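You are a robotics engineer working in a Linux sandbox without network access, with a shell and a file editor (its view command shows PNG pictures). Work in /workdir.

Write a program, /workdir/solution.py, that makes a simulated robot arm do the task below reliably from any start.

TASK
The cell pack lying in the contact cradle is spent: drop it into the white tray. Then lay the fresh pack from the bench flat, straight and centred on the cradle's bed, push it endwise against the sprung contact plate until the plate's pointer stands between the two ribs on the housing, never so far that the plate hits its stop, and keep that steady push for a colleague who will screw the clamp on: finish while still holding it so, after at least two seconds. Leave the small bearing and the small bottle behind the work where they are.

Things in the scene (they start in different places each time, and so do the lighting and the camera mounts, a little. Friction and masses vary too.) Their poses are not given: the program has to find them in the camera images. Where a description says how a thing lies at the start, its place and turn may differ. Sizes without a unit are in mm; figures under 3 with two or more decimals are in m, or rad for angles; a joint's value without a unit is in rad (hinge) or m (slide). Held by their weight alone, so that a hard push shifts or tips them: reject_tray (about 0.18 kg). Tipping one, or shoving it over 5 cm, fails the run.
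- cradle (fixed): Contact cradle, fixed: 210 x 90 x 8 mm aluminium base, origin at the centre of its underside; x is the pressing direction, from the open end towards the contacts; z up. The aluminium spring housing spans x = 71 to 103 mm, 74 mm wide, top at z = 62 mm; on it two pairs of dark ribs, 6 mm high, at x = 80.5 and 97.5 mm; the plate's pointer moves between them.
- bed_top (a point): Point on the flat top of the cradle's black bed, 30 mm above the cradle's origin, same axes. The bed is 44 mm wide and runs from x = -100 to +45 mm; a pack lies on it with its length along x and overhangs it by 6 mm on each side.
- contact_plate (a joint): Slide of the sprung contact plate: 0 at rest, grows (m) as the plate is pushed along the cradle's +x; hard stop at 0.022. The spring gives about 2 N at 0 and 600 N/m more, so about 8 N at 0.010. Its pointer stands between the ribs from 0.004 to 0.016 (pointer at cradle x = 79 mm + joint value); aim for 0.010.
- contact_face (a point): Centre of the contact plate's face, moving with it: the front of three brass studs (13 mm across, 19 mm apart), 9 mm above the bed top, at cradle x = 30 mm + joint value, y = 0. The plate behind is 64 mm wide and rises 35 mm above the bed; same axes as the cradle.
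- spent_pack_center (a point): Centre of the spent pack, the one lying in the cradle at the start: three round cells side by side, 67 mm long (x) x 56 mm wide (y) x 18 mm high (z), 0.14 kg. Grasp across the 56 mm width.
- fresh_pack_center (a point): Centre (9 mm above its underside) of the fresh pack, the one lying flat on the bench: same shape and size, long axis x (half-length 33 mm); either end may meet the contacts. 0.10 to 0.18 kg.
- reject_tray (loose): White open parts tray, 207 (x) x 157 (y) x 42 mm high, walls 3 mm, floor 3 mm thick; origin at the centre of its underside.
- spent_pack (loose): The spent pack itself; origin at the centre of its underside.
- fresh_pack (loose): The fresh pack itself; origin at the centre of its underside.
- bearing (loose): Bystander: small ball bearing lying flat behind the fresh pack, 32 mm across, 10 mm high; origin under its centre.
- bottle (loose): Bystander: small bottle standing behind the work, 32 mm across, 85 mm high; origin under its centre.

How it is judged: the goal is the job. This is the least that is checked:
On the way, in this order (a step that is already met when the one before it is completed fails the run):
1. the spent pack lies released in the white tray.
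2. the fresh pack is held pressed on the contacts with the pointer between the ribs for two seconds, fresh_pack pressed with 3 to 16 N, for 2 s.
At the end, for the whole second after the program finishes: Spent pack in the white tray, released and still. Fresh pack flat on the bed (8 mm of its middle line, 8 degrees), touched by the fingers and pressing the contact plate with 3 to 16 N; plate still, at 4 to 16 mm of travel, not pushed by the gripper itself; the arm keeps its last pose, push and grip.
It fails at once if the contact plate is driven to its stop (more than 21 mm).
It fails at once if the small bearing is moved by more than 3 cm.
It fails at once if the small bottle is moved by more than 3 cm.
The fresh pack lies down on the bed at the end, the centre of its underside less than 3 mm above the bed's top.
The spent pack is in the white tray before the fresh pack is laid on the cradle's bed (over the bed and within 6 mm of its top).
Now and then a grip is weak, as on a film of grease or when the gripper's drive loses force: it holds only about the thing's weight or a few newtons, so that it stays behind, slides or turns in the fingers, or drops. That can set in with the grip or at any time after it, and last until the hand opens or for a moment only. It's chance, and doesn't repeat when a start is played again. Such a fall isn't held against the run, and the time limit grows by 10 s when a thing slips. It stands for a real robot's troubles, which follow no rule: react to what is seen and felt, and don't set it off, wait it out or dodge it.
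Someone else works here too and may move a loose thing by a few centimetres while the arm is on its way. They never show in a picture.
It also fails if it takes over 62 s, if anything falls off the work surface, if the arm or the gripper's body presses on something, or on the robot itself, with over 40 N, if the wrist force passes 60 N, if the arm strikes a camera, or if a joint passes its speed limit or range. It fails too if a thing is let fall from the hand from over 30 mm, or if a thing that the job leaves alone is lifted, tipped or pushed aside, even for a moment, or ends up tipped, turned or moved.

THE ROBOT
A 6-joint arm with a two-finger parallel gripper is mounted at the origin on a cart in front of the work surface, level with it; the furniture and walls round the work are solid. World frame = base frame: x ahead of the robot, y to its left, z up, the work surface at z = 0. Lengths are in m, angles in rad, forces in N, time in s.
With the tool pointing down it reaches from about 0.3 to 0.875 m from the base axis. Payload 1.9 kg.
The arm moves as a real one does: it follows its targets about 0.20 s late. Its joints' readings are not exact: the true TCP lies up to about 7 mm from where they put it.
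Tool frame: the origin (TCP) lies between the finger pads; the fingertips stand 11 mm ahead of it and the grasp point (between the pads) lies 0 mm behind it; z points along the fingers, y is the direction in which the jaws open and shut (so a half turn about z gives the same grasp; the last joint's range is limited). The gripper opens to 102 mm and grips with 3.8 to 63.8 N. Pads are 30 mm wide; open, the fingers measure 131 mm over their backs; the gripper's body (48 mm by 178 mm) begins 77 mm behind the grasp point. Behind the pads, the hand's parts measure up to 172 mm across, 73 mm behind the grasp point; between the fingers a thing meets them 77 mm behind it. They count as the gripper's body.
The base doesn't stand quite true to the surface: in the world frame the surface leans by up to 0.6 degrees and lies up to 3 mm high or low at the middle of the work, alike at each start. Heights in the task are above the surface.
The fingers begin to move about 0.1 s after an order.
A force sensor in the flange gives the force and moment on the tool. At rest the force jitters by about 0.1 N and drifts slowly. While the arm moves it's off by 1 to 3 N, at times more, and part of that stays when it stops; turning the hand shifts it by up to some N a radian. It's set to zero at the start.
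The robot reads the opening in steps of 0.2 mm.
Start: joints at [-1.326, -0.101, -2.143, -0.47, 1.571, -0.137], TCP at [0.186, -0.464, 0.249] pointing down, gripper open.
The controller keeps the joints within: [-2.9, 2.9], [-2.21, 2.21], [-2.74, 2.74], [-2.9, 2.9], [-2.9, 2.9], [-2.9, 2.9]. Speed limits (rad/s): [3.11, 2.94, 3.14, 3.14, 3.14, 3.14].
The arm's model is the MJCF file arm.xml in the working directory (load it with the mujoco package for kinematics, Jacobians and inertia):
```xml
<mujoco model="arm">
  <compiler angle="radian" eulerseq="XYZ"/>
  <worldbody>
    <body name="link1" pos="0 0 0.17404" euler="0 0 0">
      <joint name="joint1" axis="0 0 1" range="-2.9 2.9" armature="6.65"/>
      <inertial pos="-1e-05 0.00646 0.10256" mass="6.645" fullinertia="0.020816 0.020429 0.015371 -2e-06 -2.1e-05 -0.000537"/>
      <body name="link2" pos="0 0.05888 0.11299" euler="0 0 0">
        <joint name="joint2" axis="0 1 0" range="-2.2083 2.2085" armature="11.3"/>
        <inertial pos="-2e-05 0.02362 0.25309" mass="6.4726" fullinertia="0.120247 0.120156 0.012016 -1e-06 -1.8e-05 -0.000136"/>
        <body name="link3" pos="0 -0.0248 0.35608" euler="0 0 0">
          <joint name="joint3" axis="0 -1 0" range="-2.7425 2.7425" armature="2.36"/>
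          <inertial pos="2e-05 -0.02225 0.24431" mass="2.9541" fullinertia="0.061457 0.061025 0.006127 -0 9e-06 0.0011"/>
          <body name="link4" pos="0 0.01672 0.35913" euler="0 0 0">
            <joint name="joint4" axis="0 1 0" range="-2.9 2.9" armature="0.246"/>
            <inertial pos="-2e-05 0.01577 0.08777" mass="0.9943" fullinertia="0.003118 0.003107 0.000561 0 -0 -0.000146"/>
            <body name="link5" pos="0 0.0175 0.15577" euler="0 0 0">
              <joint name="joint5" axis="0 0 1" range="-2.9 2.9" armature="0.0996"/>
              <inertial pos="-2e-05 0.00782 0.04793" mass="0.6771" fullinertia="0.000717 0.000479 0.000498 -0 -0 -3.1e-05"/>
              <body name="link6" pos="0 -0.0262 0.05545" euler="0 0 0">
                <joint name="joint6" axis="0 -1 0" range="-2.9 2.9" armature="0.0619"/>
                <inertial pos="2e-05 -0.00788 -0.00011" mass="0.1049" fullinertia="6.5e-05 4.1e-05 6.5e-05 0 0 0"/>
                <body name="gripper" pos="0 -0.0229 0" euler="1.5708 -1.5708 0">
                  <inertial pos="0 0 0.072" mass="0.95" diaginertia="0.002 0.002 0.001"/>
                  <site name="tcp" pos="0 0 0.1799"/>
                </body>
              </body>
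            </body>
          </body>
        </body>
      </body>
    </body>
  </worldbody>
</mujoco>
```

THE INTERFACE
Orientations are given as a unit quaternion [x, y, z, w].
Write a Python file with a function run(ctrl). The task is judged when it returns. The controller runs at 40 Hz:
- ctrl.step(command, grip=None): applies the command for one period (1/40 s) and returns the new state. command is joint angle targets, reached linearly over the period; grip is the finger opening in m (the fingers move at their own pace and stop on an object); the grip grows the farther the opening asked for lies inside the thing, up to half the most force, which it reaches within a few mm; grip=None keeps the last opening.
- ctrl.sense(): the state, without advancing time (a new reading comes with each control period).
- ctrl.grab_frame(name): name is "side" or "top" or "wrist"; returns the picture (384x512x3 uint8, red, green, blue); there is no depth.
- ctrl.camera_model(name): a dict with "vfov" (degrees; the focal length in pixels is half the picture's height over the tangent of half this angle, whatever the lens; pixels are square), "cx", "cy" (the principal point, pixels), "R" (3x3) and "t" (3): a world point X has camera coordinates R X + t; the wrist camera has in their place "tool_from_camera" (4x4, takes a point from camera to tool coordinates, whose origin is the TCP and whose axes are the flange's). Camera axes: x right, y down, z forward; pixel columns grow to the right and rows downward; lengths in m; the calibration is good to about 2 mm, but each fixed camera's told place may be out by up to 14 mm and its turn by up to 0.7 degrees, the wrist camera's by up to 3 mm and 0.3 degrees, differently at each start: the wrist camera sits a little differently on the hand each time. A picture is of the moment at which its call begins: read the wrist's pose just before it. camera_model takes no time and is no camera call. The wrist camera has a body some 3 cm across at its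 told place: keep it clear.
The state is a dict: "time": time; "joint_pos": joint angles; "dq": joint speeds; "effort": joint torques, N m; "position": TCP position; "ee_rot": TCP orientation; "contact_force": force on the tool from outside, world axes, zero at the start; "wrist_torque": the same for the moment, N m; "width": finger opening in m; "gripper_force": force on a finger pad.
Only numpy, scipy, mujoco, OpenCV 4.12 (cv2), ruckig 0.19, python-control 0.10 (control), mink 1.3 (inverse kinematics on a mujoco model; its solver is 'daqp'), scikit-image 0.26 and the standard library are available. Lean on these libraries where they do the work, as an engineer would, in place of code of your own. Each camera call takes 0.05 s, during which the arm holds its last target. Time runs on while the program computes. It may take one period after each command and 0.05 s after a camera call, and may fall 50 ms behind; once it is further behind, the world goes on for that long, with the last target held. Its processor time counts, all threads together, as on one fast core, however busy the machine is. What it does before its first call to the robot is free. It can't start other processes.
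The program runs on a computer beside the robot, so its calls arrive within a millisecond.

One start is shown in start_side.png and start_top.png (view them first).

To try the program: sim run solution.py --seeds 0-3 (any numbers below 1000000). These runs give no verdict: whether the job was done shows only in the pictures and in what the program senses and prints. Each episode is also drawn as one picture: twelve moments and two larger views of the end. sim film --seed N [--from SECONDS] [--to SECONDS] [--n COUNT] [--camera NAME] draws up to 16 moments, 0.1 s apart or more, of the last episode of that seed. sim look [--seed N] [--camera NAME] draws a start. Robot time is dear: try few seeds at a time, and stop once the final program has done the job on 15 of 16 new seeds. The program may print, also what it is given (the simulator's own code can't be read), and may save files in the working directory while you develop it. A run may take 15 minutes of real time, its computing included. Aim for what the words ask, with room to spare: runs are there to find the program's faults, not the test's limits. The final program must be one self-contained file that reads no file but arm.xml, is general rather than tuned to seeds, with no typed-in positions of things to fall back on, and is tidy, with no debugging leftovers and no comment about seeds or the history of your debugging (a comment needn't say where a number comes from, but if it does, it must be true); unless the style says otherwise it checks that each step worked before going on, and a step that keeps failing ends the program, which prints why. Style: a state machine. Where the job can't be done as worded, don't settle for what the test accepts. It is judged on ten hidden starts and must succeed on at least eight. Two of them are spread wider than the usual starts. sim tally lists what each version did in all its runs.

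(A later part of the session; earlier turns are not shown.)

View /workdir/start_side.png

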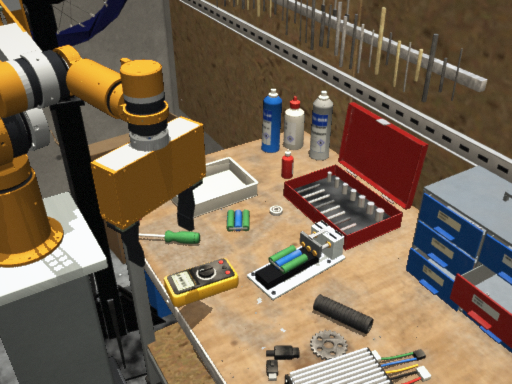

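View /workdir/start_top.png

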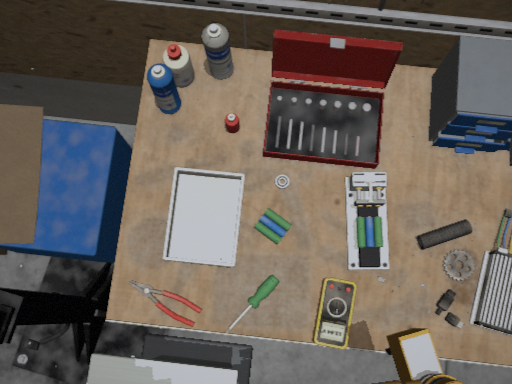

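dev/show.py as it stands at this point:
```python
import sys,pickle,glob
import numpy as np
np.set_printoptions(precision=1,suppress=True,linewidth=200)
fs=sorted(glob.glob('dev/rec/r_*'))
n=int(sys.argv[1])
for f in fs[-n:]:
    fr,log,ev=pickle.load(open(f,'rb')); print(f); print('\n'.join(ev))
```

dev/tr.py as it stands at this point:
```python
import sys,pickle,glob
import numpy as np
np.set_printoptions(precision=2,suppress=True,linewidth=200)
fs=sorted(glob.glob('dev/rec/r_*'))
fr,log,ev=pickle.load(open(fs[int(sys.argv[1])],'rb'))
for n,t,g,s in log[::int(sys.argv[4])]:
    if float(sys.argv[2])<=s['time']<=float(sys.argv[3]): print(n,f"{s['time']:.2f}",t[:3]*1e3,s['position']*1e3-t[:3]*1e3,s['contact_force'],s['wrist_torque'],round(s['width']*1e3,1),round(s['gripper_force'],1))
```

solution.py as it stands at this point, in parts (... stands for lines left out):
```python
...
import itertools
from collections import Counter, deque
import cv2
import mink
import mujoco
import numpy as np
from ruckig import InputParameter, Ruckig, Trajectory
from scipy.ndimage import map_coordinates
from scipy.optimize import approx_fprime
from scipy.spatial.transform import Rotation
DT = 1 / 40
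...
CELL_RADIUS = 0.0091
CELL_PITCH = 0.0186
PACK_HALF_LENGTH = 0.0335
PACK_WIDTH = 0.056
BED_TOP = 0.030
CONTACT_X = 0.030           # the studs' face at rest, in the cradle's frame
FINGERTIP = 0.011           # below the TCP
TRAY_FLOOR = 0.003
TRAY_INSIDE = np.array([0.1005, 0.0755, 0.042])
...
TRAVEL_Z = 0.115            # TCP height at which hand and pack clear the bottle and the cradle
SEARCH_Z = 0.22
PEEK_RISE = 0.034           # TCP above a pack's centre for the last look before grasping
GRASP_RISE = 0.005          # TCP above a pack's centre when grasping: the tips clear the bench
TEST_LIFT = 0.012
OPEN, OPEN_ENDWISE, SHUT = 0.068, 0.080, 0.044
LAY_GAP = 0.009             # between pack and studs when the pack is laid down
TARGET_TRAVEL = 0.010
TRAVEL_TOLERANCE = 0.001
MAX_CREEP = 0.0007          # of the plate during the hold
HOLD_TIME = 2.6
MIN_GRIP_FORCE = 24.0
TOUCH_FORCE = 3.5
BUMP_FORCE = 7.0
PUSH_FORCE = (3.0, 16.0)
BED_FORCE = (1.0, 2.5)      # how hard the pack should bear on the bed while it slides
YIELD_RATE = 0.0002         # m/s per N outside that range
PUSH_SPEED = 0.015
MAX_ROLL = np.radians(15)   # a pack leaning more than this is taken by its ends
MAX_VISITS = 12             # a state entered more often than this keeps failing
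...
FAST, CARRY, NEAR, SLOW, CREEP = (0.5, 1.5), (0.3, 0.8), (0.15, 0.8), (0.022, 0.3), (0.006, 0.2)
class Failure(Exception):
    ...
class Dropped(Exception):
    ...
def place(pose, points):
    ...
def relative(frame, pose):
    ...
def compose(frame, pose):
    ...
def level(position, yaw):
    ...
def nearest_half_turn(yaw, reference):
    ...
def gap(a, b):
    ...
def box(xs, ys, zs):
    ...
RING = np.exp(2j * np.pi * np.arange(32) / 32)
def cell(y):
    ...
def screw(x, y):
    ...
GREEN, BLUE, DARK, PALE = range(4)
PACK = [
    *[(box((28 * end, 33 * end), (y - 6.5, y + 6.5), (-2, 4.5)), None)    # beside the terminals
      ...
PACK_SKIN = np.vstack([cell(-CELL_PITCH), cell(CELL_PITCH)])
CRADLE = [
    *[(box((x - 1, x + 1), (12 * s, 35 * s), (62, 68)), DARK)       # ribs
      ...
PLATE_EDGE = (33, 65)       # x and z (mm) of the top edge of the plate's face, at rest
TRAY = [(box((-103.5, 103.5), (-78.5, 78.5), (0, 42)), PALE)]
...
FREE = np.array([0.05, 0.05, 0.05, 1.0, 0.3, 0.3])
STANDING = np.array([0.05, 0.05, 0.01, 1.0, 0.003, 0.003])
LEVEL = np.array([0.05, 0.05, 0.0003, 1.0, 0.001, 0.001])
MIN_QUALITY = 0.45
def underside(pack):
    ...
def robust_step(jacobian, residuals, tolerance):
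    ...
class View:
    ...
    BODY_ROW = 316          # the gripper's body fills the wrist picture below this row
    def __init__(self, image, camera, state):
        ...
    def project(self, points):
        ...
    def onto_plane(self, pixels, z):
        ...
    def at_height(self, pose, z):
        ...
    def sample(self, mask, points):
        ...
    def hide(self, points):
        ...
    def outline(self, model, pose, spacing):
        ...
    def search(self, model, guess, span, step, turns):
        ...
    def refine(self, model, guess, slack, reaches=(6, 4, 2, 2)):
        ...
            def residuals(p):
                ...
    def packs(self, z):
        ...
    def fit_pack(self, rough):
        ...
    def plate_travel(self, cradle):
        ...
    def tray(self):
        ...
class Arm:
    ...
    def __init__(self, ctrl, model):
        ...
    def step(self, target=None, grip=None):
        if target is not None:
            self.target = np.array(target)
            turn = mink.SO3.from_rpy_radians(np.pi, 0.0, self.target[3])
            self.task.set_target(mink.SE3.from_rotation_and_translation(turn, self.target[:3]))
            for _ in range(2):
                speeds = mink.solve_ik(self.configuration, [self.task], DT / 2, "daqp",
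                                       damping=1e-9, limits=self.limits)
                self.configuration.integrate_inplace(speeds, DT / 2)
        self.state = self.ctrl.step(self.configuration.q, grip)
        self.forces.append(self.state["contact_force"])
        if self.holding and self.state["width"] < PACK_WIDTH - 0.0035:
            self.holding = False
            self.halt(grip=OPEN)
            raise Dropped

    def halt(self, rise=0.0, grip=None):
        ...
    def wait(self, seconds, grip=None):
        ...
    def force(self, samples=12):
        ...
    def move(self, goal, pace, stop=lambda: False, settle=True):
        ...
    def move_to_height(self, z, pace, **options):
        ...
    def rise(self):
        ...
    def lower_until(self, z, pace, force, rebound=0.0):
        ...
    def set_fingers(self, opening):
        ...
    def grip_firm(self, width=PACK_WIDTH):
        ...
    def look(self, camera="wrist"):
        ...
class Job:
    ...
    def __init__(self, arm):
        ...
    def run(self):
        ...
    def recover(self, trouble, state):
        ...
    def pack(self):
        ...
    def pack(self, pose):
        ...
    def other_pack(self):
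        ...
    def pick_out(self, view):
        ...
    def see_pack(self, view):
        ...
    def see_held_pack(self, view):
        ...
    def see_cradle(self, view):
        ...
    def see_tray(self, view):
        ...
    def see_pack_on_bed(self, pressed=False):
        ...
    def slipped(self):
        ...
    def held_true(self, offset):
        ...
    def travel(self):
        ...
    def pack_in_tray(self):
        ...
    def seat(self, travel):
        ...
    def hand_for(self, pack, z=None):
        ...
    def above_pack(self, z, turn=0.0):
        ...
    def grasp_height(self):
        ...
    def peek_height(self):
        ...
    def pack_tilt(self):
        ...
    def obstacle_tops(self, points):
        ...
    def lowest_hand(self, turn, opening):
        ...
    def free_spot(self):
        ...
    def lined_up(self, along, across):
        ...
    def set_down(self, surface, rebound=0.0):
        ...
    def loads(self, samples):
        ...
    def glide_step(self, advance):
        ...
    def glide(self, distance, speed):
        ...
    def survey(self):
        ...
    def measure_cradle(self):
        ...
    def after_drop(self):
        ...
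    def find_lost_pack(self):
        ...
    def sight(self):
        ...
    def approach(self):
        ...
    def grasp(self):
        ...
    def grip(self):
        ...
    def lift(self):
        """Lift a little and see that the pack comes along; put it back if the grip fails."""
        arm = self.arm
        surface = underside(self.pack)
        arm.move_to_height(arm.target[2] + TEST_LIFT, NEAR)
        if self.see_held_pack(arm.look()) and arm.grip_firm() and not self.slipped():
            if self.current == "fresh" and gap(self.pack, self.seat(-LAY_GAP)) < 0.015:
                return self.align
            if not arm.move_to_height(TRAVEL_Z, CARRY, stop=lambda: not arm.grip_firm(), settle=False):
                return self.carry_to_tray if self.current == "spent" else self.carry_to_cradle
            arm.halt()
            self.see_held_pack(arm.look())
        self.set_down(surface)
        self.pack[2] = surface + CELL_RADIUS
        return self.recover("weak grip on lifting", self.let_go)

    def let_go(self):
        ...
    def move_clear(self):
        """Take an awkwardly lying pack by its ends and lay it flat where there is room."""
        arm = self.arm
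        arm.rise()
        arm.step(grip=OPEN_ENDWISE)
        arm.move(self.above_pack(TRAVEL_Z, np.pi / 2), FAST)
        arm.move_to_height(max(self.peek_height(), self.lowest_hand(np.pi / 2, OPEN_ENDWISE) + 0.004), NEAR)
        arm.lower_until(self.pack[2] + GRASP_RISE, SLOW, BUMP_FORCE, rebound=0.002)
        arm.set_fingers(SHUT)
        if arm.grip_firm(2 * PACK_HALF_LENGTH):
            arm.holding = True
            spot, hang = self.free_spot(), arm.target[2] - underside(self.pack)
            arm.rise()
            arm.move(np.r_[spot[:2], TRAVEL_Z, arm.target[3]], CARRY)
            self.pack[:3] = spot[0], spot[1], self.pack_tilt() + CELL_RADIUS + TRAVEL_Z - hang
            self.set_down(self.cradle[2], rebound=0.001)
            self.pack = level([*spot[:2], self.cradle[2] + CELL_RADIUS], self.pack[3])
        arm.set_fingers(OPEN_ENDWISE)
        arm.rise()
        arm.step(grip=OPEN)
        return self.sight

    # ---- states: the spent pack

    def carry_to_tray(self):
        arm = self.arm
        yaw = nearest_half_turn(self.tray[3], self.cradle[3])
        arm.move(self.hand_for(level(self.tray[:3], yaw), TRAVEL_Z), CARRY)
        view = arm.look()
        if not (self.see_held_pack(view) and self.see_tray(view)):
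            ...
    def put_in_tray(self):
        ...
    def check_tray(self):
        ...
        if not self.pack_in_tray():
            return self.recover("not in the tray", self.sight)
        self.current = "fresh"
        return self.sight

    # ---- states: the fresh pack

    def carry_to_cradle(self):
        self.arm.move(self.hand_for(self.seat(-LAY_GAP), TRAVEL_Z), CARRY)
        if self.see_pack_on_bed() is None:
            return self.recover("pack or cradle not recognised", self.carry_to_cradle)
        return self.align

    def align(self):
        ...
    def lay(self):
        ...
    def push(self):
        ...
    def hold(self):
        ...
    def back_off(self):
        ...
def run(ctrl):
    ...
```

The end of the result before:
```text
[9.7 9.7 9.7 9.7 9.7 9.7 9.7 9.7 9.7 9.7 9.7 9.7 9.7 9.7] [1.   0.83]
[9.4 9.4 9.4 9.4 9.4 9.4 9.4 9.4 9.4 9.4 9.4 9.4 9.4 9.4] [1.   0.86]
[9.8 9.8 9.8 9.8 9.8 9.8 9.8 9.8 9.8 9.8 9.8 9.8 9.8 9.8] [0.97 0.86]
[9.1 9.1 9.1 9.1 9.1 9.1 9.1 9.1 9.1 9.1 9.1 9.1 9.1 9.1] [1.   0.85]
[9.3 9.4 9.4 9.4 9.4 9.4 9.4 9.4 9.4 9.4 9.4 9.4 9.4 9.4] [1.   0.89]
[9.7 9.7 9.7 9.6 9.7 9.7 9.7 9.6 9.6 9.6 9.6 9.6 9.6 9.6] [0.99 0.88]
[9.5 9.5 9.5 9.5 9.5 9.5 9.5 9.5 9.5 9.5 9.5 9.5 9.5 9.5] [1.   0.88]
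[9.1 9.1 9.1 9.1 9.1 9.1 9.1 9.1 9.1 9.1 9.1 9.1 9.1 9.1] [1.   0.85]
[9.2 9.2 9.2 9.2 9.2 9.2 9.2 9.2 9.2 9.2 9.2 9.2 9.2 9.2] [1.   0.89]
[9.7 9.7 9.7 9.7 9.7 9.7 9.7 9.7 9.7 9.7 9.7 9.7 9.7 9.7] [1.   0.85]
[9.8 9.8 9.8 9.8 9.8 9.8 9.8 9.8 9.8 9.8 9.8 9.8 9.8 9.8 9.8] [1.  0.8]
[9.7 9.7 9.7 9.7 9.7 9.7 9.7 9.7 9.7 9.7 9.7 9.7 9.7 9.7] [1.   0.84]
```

```bash
cd /workdir; python - <<'E'
s=open('solution.py').read()
def rep(a,b):
    global s
    assert s.count(a)==1,(s.count(a),a); s=s.replace(a,b)
rep('''        if self.holding and self.state["width"] < PACK_WIDTH - 0.0035:''','''        empty = self.state["width"] < SHUT + 0.006 and self.state["gripper_force"] < MIN_GRIP_FORCE / 4
        if self.holding and empty:''')
rep("spot, hang = self.free_spot(), arm.target[2] - underside(self.pack)","spot, start = self.free_spot(), arm.target[:3]")
rep("self.pack[:3] = spot[0], spot[1], self.pack_tilt() + CELL_RADIUS + TRAVEL_Z - hang","self.pack[:3] += arm.target[:3] - start")
open('solution.py','w').write(s)
E
cat > dev/fA.py <<'E'
_done=set()
def _spill(job,rec,dy,dx=-0.04,dyaw=0.0):
    arm=job.arm
    p=compose(job.cradle,level([dx,dy,BED_TOP+CELL_RADIUS+0.003],dyaw))
    arm.move(job.hand_for(p,TRAVEL_Z),CARRY); arm.move(job.hand_for(p)+[0,0,0.002,0],NEAR)
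    arm.holding=False; arm.wait(0.3,0.068); arm.move_to_height(TRAVEL_Z,CARRY); arm.holding=True
    arm.wait(1,SHUT)
def _FAULT(job,name,rec):
    if name=='carry_to_tray' and 1 not in _done:
        _done.add(1); _spill(job,rec,0.036*np.sign(job.tray[1]-job.cradle[1]),dyaw=0.1)
    if job.current=='fresh': raise Failure('test over')
E
cat > dev/fB.py <<'E'
_done=set()
def _FAULT(job,name,rec):
    arm=job.arm
    if name=='grasp' and 1 not in _done:   # a finger lands on the pack
        _done.add(1); job.pack=job.pack+[0,0.016,0,0,0,0]
    if name=='hold' and 2 not in _done:    # grip goes slack under load
        _done.add(2); arm.wait(0.2); arm.step(grip=0.0555)
E
cat > dev/fC.py <<'E'
_done=set()
def _FAULT(job,name,rec):
    arm=job.arm
    if name=='carry_to_cradle' and 1 not in _done:   # pack lost at speed, low over the bench
        _done.add(1); arm.move_to_height(0.04,NEAR); t=arm.state['time']; n=[0]
        def f():
            n[0]+=1
            if n[0]==3: arm.step(grip=0.06)
            if n[0]==11: arm.step(grip=SHUT)
            return False
        d=job.cradle[:2]-arm.target[:2]; d*=0.03/np.linalg.norm(d)
        arm.move(np.r_[arm.target[:2]+d,0.045,arm.target[3]],CARRY,stop=f); arm.wait(1,SHUT)
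E
for k in A:15 B:16 C:17; do python dev/mk.py dev/f${k%:*}.py >/dev/null; sim run dev/run.py --seeds ${k#*:}; python dev/show.py 1 | cut -c1-75; done
```

```text
seed 15: stopped at 16.67 s: the force at the wrist passed 60 N (16.67 s, 0.65 s of it while the program computed)
  peaks (forces smoothed over 0.04 s; joint_speed as a share of its limit): {'wrist_N': 60.03, 'joint_speed': 0.36}
  printed:
    12.3 s, spent pack: left the fingers -> after_drop
    /workdir/dev/rec/r_1799224510254.pkl
seed 15 drawn, picture: /workdir/pics/film_21_15.png
1 run
dev/rec/r_1799224510254.pkl
0.0 survey pack [497.6 -56.9  39.1 172.6   0.    0. ] hand  w 102.0 gf 0 cr
2.7 measure_cradle pack [501.  -62.1  42.7  -7.8  -0.7   0.1] hand  w 68.0 
3.5 sight pack [501.  -62.2  42.9  -7.8  -1.1   0.2] hand  w 68.0 gf 0
4.7 approach pack [500.8 -62.3  43.1  -7.6  -1.8  -0.2] hand  w 68.0 gf 0
6.5 grasp pack [501.3 -62.5  43.5  -7.7  -0.1  -0. ] hand  w 68.0 gf 0
6.9 grip pack [501.2 -60.8  44.2  -7.7   1.5  -0.2] hand [ 0.3  1.6 -3.9 -0
8.3 lift pack [501.4 -60.9  55.9  -7.7   1.7  -0.2] hand [ 0.3  1.6 -3.9 -0
12.8 let_go pack [ 463.8 -122.    25.3  -30.5    0.    13. ] hand [ 0.3  1.
14.0 sight pack [ 461.7 -122.9   15.8  -30.5   -0.2   12.7] hand [ 0.3  1.6
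15.2 approach pack [ 461.5 -123.1   16.   -30.4   -1.    12.1] hand [ 0.3  
seed 16: ran (57.01 s, 1.41 s of it while the program computed)
  peaks (forces smoothed over 0.04 s; joint_speed as a share of its limit): {'wrist_N': 13.68, 'joint_speed': 0.63}; upsets: ['reject_tray was moved 20 mm at 13.3 s']
  printed:
    6.3 s, spent pack: not between the fingers -> sight
    14.7 s, spent pack: pack or tray not recognised -> carry_to_tray
    14.9 s, spent pack: pack or tray not recognised -> carry_to_tray
    15.2 s, spent pack: pack or tray not recognised -> carry_to_tray
    36.1 s, fresh pack: slipped during the hold -> back_off
    43.9 s, fresh pack: weak grip on lifting -> let_go
    Done at 55.5 s: plate at 9.4 mm, push 9.3 N, pack -0.2 mm and -0.1 degrees off the middle line.
    /workdir/dev/rec/r_1799224567719.pkl
seed 16 drawn, picture: /workdir/pics/film_22_16.png
1 run
dev/rec/r_1799224567719.pkl
0.0 survey pack [ 485.5 -385.9   39.1  175.3    0.     0. ] hand  w 102.0 g
2.4 measure_cradle pack [ 495.3 -378.    43.8   -5.3   -0.4   -0.4] hand  w
3.2 sight pack [ 495.2 -377.8   44.2   -5.4   -0.6   -0.2] hand  w 68.0 gf 
4.3 approach pack [ 495.2 -377.8   44.5   -5.3   -0.6   -0.5] hand  w 68.0 
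6.3 grasp pack [ 495.6 -377.7   44.4   -4.8   -0.4   -0.4] hand  w 68.0 gf 
7.7 sight pack [ 495.6 -377.8   44.    -4.9   -0.8   -0.4] hand  w 68.0 gf 
8.7 approach pack [ 495.7 -377.8   44.4   -4.8   -1.    -0.5] hand  w 68.0 
10.6 grasp pack [ 495.8 -377.7   44.8   -4.9   -0.1   -0.6] hand  w 68.0 gf
10.9 grip pack [ 495.5 -378.6   45.2   -4.9    0.8   -1.1] hand [ 0.1 -0.8 
12.4 lift pack [ 495.9 -378.6   56.9   -4.9    0.9   -0.8] hand [ 0.1 -0.8 
14.7 carry_to_tray pack [571.2  23.1 110.5   5.9   0.1  -1.2] hand [ 0.3 -0
14.9 carry_to_tray pack [571.2  23.9 110.4   6.    0.3  -1.2] hand [ 0.3 -0
15.2 carry_to_tray pack [571.2  24.1 110.4   5.9   0.1  -1.1] hand [ 0.3 -0
15.4 carry_to_tray pack [571.2  24.1 110.5   5.9   0.2  -1.2] hand [ 0.3 -0
16.2 carry_to_tray pack [584.3  20.2 109.7   5.8  -0.6  -1.1] hand [ 0.3 -0
21.2 put_in_tray pack [585.6  19.7  15.4   5.8   0.1  -1.1] hand [ 0.3 -0.8
21.2 check_tray pack [ 514.  -132.2   14.3   92.5    0.     0. ] hand [ 0.3
23.2 sight pack [ 515.5 -132.1   13.3  -87.7   -1.2   -0.2] hand [ 0.3 -0.8
24.4 approach pack [ 515.4 -132.5   13.7  -87.8   -0.2   -0.3] hand [ 0.3 -
26.9 grasp pack [ 515.3 -132.7   14.   -87.8    0.5   -0.3] hand [ 0.3 -0.8
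27.2 grip pack [ 515.5 -132.8   13.6  -87.8    0.1   -0.6] hand [ 0.2 -0.8 
28.8 lift pack [ 515.7 -132.9   25.3  -87.8   -0.    -0.7] hand [ 0.2 -0.8 
30.6 carry_to_cradle pack [ 495.5 -375.4  109.7   -3.1    0.4   -0.8] hand 
31.9 align pack [ 495.6 -376.2   49.7   -3.     0.8   -0.8] hand [ 0.1 -0.8
33.3 lay pack [ 495.7 -376.3   45.1   -3.     0.6   -0.8] hand [ 0.1 -0.8 -
34.7 push pack [ 508.1 -376.7   45.3   -3.     0.6   -0.3] hand [ 0.4 -0.8 
35.7 push pack [ 513.6 -377.1   45.2   -3.     0.5   -0.5] hand [ 0.5 -0.8 
36.1 hold pack [ 504.3 -376.4   45.3   -2.7   -2.6   -0.7] hand [-9.2 -0.7 
37.0 back_off pack [ 504.3 -376.4   45.3   -2.7   -2.6   -0.7] hand [-9.2 -
37.4 let_go pack [ 475.5 -374.9   44.8   -2.9    0.6   -0.5] hand [-9.2 -0.
38.9 sight pack [ 476.7 -375.4   43.9   -2.7   -1.2   -0.4] hand [-9.2 -0.7
39.8 approach pack [ 477.2 -375.3   44.7   -2.8   -0.2   -0.6] hand [-9.2 -
41.6 grasp pack [ 477.2 -375.2   44.8   -2.8   -0.    -1. ] hand [-9.2 -0.7
42.0 grip pack [ 477.1 -375.3   45.3   -2.9    0.7   -0.6] hand [-0.1 -0.8 
43.9 lift pack [ 476.8 -374.9   44.8   -3.     1.8   -4.8] hand [-0.2 -0.6 
44.3 let_go pack [ 477.3 -375.4   44.8   -2.8   -0.2   -0.9] hand [-0.2 -0.
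45.2 grasp pack [ 477.3 -375.4   44.8   -2.8   -0.    -1. ] hand [-0.2 -0.6
45.6 grip pack [ 477.3 -375.4   45.4   -2.8    0.6   -0.7] hand [-0.1 -0.7 
47.0 lift pack [ 477.5 -375.6   57.2   -2.8    0.8   -0.6] hand [-0.1 -0.7 
47.8 carry_to_cradle pack [ 494.5 -375.7  110.3   -2.8    0.2   -0.7] hand 
49.0 align pack [ 495.6 -376.2   49.5   -3.     0.8   -0.7] hand [-0.1 -0.7
50.3 lay pack [ 495.6 -376.2   45.3   -3.     1.    -0.6] hand [-0.1 -0.7 -
51.8 push pack [ 508.2 -376.7   45.1   -3.     0.4   -0.9] hand [ 0.2 -0.8 
52.7 push pack [ 513.5 -377.1   45.3   -3.     0.8   -0.8] hand [ 0.2 -0.7 
55.5 hold pack [ 513.5 -377.1   45.2   -3.     0.7   -0.7] hand [ 0.2 -0.7 
seed 17: ran (45.92 s, 1.29 s of it while the program computed)
  peaks (forces smoothed over 0.04 s; joint_speed as a share of its limit): {'wrist_N': 11.63, 'joint_speed': 0.51}
  printed:
    2.8 s, spent pack: cradle not recognised from close by -> measure_cradle
    3.0 s, spent pack: cradle not recognised from close by -> measure_cradle
    3.3 s, spent pack: cradle not recognised from close by -> measure_cradle
    3.5 s, spent pack: cradle not recognised from close by -> measure_cradle
    3.7 s, spent pack: cradle not recognised from close by -> measure_cradle
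    3.9 s, spent pack: cradle not recognised from close by -> measure_cradle
    25.6 s, fresh pack: left the fingers -> after_drop
    26.1 s, fresh pack: not seen under the hand -> find_lost_pack
    Done at 44.5 s: plate at 9.5 mm, push 9.5 N, pack 0.2 mm and -0.1 degrees off the middle line.
    /workdir/dev/rec/r_1799224610588.pkl
seed 17 drawn, picture: /workdir/pics/film_23_17.png
1 run
dev/rec/r_1799224610588.pkl
0.0 survey pack [510.1  -0.8  39.1 174.7   0.    0. ] hand  w 102.0 gf 0 cr
2.8 measure_cradle pack [531.9 -10.3  42.7  -5.6   0.2  -0.4] hand  w 68.0 
3.0 measure_cradle pack [532.  -10.3  42.8  -5.6  -0.1  -0.3] hand  w 68.0 
3.3 measure_cradle pack [532.  -10.3  42.9  -5.6  -0.   -0.3] hand  w 68.0 
3.5 measure_cradle pack [532.  -10.3  42.8  -5.6  -0.1  -0.2] hand  w 68.0 
3.7 measure_cradle pack [532.  -10.3  42.8  -5.6  -0.1  -0.1] hand  w 68.0 
3.9 measure_cradle pack [532.  -10.3  42.9  -5.6  -0.1  -0.1] hand  w 68.0 
4.1 measure_cradle pack [532.  -10.3  42.9  -5.6  -0.1  -0.1] hand  w 68.0 
5.0 sight pack [531.9 -10.3  42.8  -5.6  -0.3  -0.1] hand  w 68.0 gf 0
6.1 approach pack [531.9 -10.3  43.2  -5.6  -0.2  -0.3] hand  w 68.0 gf 0
7.9 grasp pack [531.7 -10.3  43.4  -5.6   0.2  -0.5] hand  w 68.0 gf 0
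8.3 grip pack [531.6 -11.1  44.3  -5.9   1.4  -0.5] hand [-0.1 -0.8 -3.9 -0
9.7 lift pack [531.9 -11.1  56.1  -5.9   1.4  -0.4] hand [-0.1 -0.8 -3.8 -0
11.8 carry_to_tray pack [ 496.  -345.8  110.8    2.1   -0.7   -0.2] hand [ 
16.7 put_in_tray pack [ 495.9 -347.    17.5    2.    -0.4   -0.3] hand [ 0.
16.7 check_tray pack [ 417.6 -161.4   13.4  143.6    0.     0. ] hand [ 0.2
18.2 sight pack [ 417.8 -165.4   14.4  -36.5   -0.8   -0.2] hand [ 0.2 -0.8
19.4 approach pack [ 417.7 -165.4   14.4  -36.4   -0.3   -0.4] hand [ 0.2 -
21.9 grasp pack [ 417.6 -165.4   14.5  -36.4   -0.1   -0.7] hand [ 0.2 -0.8
22.3 grip pack [ 417.6 -165.4   14.4  -36.4    0.    -0.9] hand [-0.3 -0.8 
23.9 lift pack [ 417.8 -165.5   26.   -36.4   -0.2   -0.9] hand [-0.2 -0.8 
26.1 let_go pack [ 429.1 -152.8   13.3  -36.4    0.     0. ] hand [-0.2 -0.
28.1 find_lost_pack pack [ 418.9 -165.1   14.2  -36.5    0.8   -0.3] hand [
29.4 sight pack [ 418.7 -165.3   13.9  -36.3   -0.9   -0.5] hand [-0.2 -0.8
30.6 approach pack [ 418.7 -165.3   14.3  -36.3   -0.6   -0.5] hand [-0.2 -
33.1 grasp pack [ 418.7 -165.3   14.5  -36.4    0.    -0.7] hand [-0.2 -0.8
33.5 grip pack [ 418.7 -165.4   14.4  -36.4   -0.3   -0.8] hand [-0.1 -0.8 
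35.1 lift pack [ 418.9 -165.4   26.1  -36.3   -0.5   -0.7] hand [-0.  -0.8 
36.7 carry_to_cradle pack [546.  -10.1 110.   -2.9  -0.3  -2.5] hand [-0.2 
38.0 align pack [546.4  -9.2  50.   -2.9   1.2  -0.7] hand [-0.3 -0.7 -4.4 
39.5 lay pack [546.5  -9.1  44.5  -2.9   0.9  -0.2] hand [-0.2 -0.7 -4.3 -0
40.9 push pack [559.2  -9.8  44.4  -2.9   0.7  -0.4] hand [ 0.2 -0.7 -4.4 -
41.9 push pack [564.4 -10.   44.4  -2.8   0.5  -0.4] hand [ 0.3 -0.7 -4.3 -
44.5 hold pack [564.4 -10.   44.4  -2.8   0.5  -0.6] hand [ 0.3 -0.7 -4.4 -
```

```bash
cd /workdir; python dev/tr.py -3 16.2 17 1; python dev/tr.py -2 5.0 6.2 2 | cut -c1-100; python - <<'E'
import pickle,glob,cv2,numpy as np,sys
sys.path.insert(0,'.')
from solution import *
fs=sorted(glob.glob('dev/rec/r_*'))
def pale(f):
    v=View(f[4],f[2],f[3]); return cv2.cvtColor(np.nan_to_num((v.cues[3]+2)*100).clip(0,255).astype(np.uint8),cv2.COLOR_GRAY2BGR)
g=lambda i,t,k=0:[f for f in pickle.load(open(fs[i],'rb'))[0] if f[0]==t][k]
a=g(-3,'approach',-1);b=g(-2,'carry_to_tray');c=g(-1,'measure_cradle');d=g(-1,'let_go')
cv2.imwrite('dev/m.png',np.vstack([np.hstack([x[4][...,::-1] for x in (a,b,c)]),np.hstack([d[4][...,::-1],pale(b),pale(c)])]))
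E
```

View /workdir/dev/m.png

```text
grasp 16.20 [ 460.69 -124.41   48.47] [-0.14  0.05  3.92] [-1.57  0.34  0.36] [ 0.   -0.06  0.01] 68.0 0.0
grasp 16.23 [ 460.69 -124.41   47.92] [-0.15  0.06  3.93] [-1.12  0.37  0.45] [ 0.   -0.05  0.02] 68.0 0.0
grasp 16.25 [ 460.69 -124.41   47.37] [-0.16  0.05  3.95] [-1.04  0.58  0.43] [ 0.02 -0.06  0.  ] 68.0 0.0
grasp 16.27 [ 460.69 -124.41   46.82] [-0.19  0.06  3.93] [-1.15  0.23  0.75] [ 0.01 -0.06  0.01] 68.0 0.0
grasp 16.30 [ 460.69 -124.41   46.27] [-0.2   0.07  3.93] [-1.34  0.7   0.12] [ 0.   -0.06  0.01] 68.0 0.0
grasp 16.32 [ 460.69 -124.41   45.72] [-0.24  0.08  3.91] [-1.09  0.65  0.68] [ 0.02 -0.07 -0.  ] 68.0 0.0
grasp 16.35 [ 460.69 -124.41   45.17] [-0.25  0.1   3.91] [-1.42  0.55  0.83] [ 0.01 -0.08  0.  ] 68.0 0.0
grasp 16.38 [ 460.69 -124.41   44.62] [-0.28  0.1   3.9 ] [-1.48  0.33  0.57] [ 0.01 -0.07  0.02] 68.0 0.0
grasp 16.40 [ 460.69 -124.41   44.07] [-0.3   0.12  3.88] [-2.09  0.85  0.72] [ 0.01 -0.08  0.01] 68.0 0.0
grasp 16.43 [ 460.69 -124.41   43.52] [-0.34  0.13  3.87] [-1.79  0.23  0.57] [ 0.02 -0.08  0.01] 68.0 0.0
grasp 16.45 [ 460.69 -124.41   42.97] [-0.38  0.14  3.84] [-1.51  0.39  0.11] [ 0.01 -0.07  0.01] 68.0 0.0
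grasp 16.48 [ 460.69 -124.41   42.42] [-0.41  0.17  3.82] [-1.27  0.44  0.51] [ 0.01 -0.08  0.01] 68.0 0.0
grasp 16.50 [ 460.69 -124.41   41.87] [-0.44  0.18  3.8 ] [-2.16  0.43  0.45] [ 0.01 -0.07  0.01] 68.0 0.0
grasp 16.52 [ 460.69 -124.41   41.32] [-0.48  0.2   3.78] [-2.02  0.47  0.56] [ 0.01 -0.07 -0.01] 68.0 0.0
grasp 16.55 [ 460.69 -124.41   40.77] [-0.42  0.19  3.88] [-6.    0.64 12.33] [0.69 0.79 0.18] 68.0 6.4
grasp 16.57 [ 460.69 -124.41   40.22] [-0.13  0.13  4.22] [-19.     3.49  28.04] [1.99 3.41 0.76] 68.0 14.0
grasp 16.60 [ 460.69 -124.41   46.43] [ 0.1   0.08 -2.17] [-29.82   5.04  41.46] [2.96 5.44 1.21] 68.0 20.4
grasp 16.62 [ 460.69 -124.41   46.43] [ 0.28  0.06 -2.33] [-37.39   7.47  53.5 ] [3.78 7.06 1.57] 68.0 26.2
grasp 16.65 [ 460.69 -124.41   46.43] [ 0.34  0.06 -2.41] [-39.04   7.49  57.45] [3.98 7.44 1.65] 67.8 28.2
grasp 5.02 [ 495.19 -361.78   78.53] [ 0.29 -0.56  0.23] [ 2.26  0.79 -0.13] [ 0.04 -0.1   0.02] 68.
grasp 5.07 [ 495.19 -361.78   78.37] [ 0.16 -0.39  0.24] [ 2.3   1.1  -0.45] [ 0.06 -0.11  0.03] 68.
grasp 5.12 [ 495.19 -361.78   77.78] [ 0.06 -0.29  0.72] [2.28 1.26 0.04] [ 0.06 -0.11  0.03] 68.0 0
grasp 5.17 [ 495.19 -361.78   76.79] [ 0.02 -0.27  1.68] [2.58 1.12 0.27] [ 0.07 -0.11  0.02] 68.0 0
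grasp 5.22 [ 495.19 -361.78   75.7 ] [ 0.09 -0.33  2.87] [1.94 0.9  0.17] [ 0.07 -0.1   0.01] 68.0 0
grasp 5.27 [ 495.19 -361.78   74.6 ] [ 0.23 -0.45  3.93] [2.43 1.1  0.37] [ 0.06 -0.11  0.02] 68.0 0
grasp 5.32 [ 495.19 -361.78   73.5 ] [ 0.29 -0.51  4.54] [2.35 1.82 0.  ] [ 0.05 -0.11  0.03] 68.0 0
grasp 5.37 [ 495.19 -361.78   72.4 ] [ 0.23 -0.46  4.66] [2.14 0.96 0.47] [ 0.04 -0.1   0.03] 68.0 0
grasp 5.42 [ 495.19 -361.78   71.3 ] [ 0.12 -0.34  4.51] [ 2.11  0.91 -0.19] [ 0.06 -0.11  0.02] 68.
grasp 5.47 [ 495.19 -361.78   70.2 ] [ 0.   -0.23  4.28] [2.27 1.24 0.46] [ 0.04 -0.09  0.03] 68.0 0
grasp 5.52 [ 495.19 -361.78   69.1 ] [-0.09 -0.15  4.08] [2.66 1.27 0.04] [ 0.06 -0.11  0.02] 68.0 0
grasp 5.57 [ 495.19 -361.78   68.  ] [-0.1  -0.09  3.99] [2.74 1.59 0.25] [ 0.07 -0.11  0.01] 68.0 0
grasp 5.62 [ 495.19 -361.78   66.9 ] [-0.07 -0.01  3.95] [1.96 0.95 0.19] [ 0.07 -0.11  0.01] 68.0 0
grasp 5.67 [ 495.19 -361.78   65.8 ] [-0.03  0.01  3.99] [2.45 1.62 0.56] [ 0.05 -0.1   0.01] 68.0 0
grasp 5.72 [ 495.19 -361.78   64.7 ] [0.   0.02 4.02] [2.65 2.17 0.52] [ 0.06 -0.1   0.01] 68.0 0.0
grasp 5.77 [ 495.19 -361.78   63.6 ] [0.01 0.03 4.05] [2.01 1.57 0.77] [ 0.06 -0.1   0.02] 68.0 0.0
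grasp 5.82 [ 495.19 -361.78   62.5 ] [0.02 0.02 4.07] [ 2.23  0.7  -0.06] [ 0.05 -0.1   0.03] 68.0 0
grasp 5.87 [ 495.19 -361.78   61.4 ] [0.02 0.02 4.08] [ 2.36  1.74 -0.35] [ 0.08 -0.12  0.01] 68.0 0
grasp 5.92 [ 495.19 -361.78   60.3 ] [0.02 0.02 4.1 ] [2.09 1.85 0.08] [ 0.09 -0.11  0.01] 68.0 0.0
grasp 5.97 [ 495.19 -361.78   59.2 ] [ 0.13 -0.17  4.33] [0.34 2.68 7.42] [-0.05  0.38 -0.06] 68.0 3
grasp 6.02 [ 495.19 -361.78   58.1 ] [ 0.36 -0.87  5.12] [-0.3   1.56 10.81] [-0.35  0.59 -0.08] 68.
grasp 6.07 [ 495.19 -361.78   65.22] [ 0.61 -1.44 -2.27] [-1.13  0.79 14.47] [-0.67  0.78 -0.1 ] 68.
grasp 6.12 [ 495.19 -361.78   65.22] [ 0.71 -1.61 -2.26] [-0.37  0.94 11.  ] [-0.46  0.55 -0.08] 68.
grasp 6.17 [ 495.19 -361.78   65.22] [ 0.68 -1.23 -2.01] [1.1  1.75 6.77] [-0.13  0.16 -0.01] 68.0 3
```

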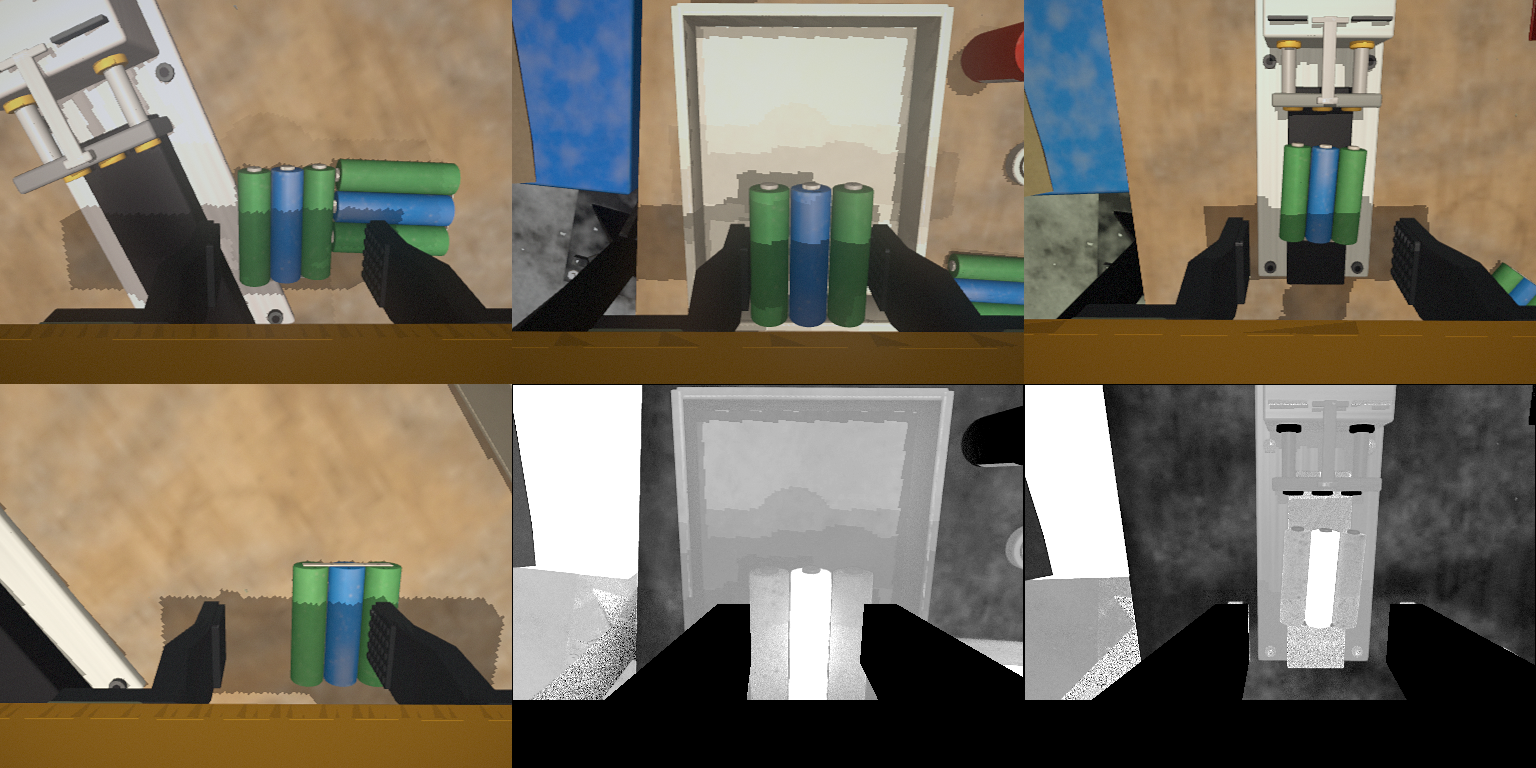

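```bash
cd /workdir; cat > dev/t7.py <<'E'
import pickle,glob,cv2,numpy as np,sys,re
sys.path.insert(0,'.')
from solution import *
np.set_printoptions(precision=1,suppress=True,linewidth=200); U=np.array([1e3]*3+[57.3]*3)
fs=sorted(glob.glob('dev/rec/r_*'))
for f in fs:
    fr,log,ev=pickle.load(open(f,'rb'))
    cr=np.array(re.search(r'cr \[(.*?)\]',ev[0]).group(1).split(),float)/U
    _,_,m,st,im=[x for x in fr if x[0]=='measure_cradle'][0]
    v=View(im,m,st); p=v.fit_pack(min(v.packs(.039),key=lambda p:gap(p,v.hand))); v.hide(place(p,PACK_SKIN*[1.2,1.04,1]))
    g,sc=v.search(CRADLE,cr,0.036,0.003,np.radians(np.arange(-4,5,2))); c,q=v.refine(CRADLE,g,STANDING)
    print((g-cr)*U,round(sc,2),(c-g)*U,round(q,2))
    if f==fs[int(sys.argv[1])]:
        o=cv2.resize(im[...,::-1],None,fx=3,fy=3,interpolation=cv2.INTER_CUBIC)
        for q in v.project(place(c,v.outline(CRADLE,c,3)[0])): cv2.circle(o,tuple(np.round(q*3+1).astype(int)),1,(0,0,255),-1)
        cv2.imwrite('dev/m.png',o[:950,600:1200])
E
python dev/t7.py -1
```

View /workdir/dev/m.png

```text
[ 12. -21.   0.   0.   0.   0.] 0.55 [ 0.3  1.7  3.7 -0.3 -0.  -0.3] 0.92
[-6. -3.  0.  0.  0.  0.] 0.5 [-1.   0.4  2.6  0.4 -0.1  0.1] 0.91
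[-6. -3.  0.  0.  0.  0.] 0.49 [-1.1  0.4  2.6  0.4 -0.1  0.1] 0.92
[ 12. -21.   0.   0.   0.   0.] 0.56 [ 0.3  1.7  3.7 -0.3  0.  -0.3] 0.92
[-12.  -6.   0.   0.   0.   0.] 0.62 [ 0.6 -0.4  1.4 -0.3 -0.1 -0. ] 0.96
[3. 9. 0. 0. 0. 0.] 0.48 [-1.8  0.1  5.1 -0.4 -0.  -0.1] 0.95
[15. -3.  0.  0.  0.  0.] 0.48 [-1.   1.2 -0.6  0.5  0.1  0. ] 0.97
[ 9. -6.  0.  0.  0.  0.] 0.66 [-0.   0.7  2.7  0.1 -0.1 -0.4] 0.94
[6. 0. 0. 0. 0. 0.] 0.49 [-1.4  1.6  4.4 -0.5 -0.  -0. ] 0.96
[ 3. -3.  0.  0.  0.  0.] 0.67 [-0.1 -1.   0.7  0.1 -0.1  0.1] 0.96
[-9. -9.  0.  0.  0.  0.] 0.53 [-0.6 -0.6  3.6 -0.  -0.  -0.5] 0.96
[3. 6. 0. 0. 0. 0.] 0.55 [-1.3 -0.2  2.7 -0.2 -0.  -0.3] 0.95
[-3. -3.  0.  0.  0.  0.] 0.57 [ 0.9  0.7  4.5 -0.4  0.  -0.6] 0.96
[  6. -15.   0.   0.   0.   0.] 0.58 [-1.2  0.7  6.2  0.1 -0.2 -0.3] 0.96
[18.  0.  0.  0.  0.  0.] 0.56 [ 1.  -1.1  1.9 -0.4 -0.3 -0. ] 0.96
[  3. -18.   0.   0.   0.   0.] 0.47 [-1.5  0.5  4.4 -0.8 -0.  -0.3] 0.92
[ -9. -12.   0.   0.   0.   0.] 0.47 [-0.8 -0.9  4.7 -0.1 -0.2 -0.8] 0.96
[ 3. -6.  0.  0.  0.  0.] 0.66 [ 0.7  0.2  6.4 -0.3 -0.9 -0.4] 0.81
[9. 9. 0. 0. 0. 0.] 0.58 [ 0.4 -0.8  5.2 -0.1  0.  -0.5] 0.96
[ 3. -9.  0.  0.  0.  0.] 0.5 [-3.5  1.  12.5 -0.4  1.1 -0. ] 0.37
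```

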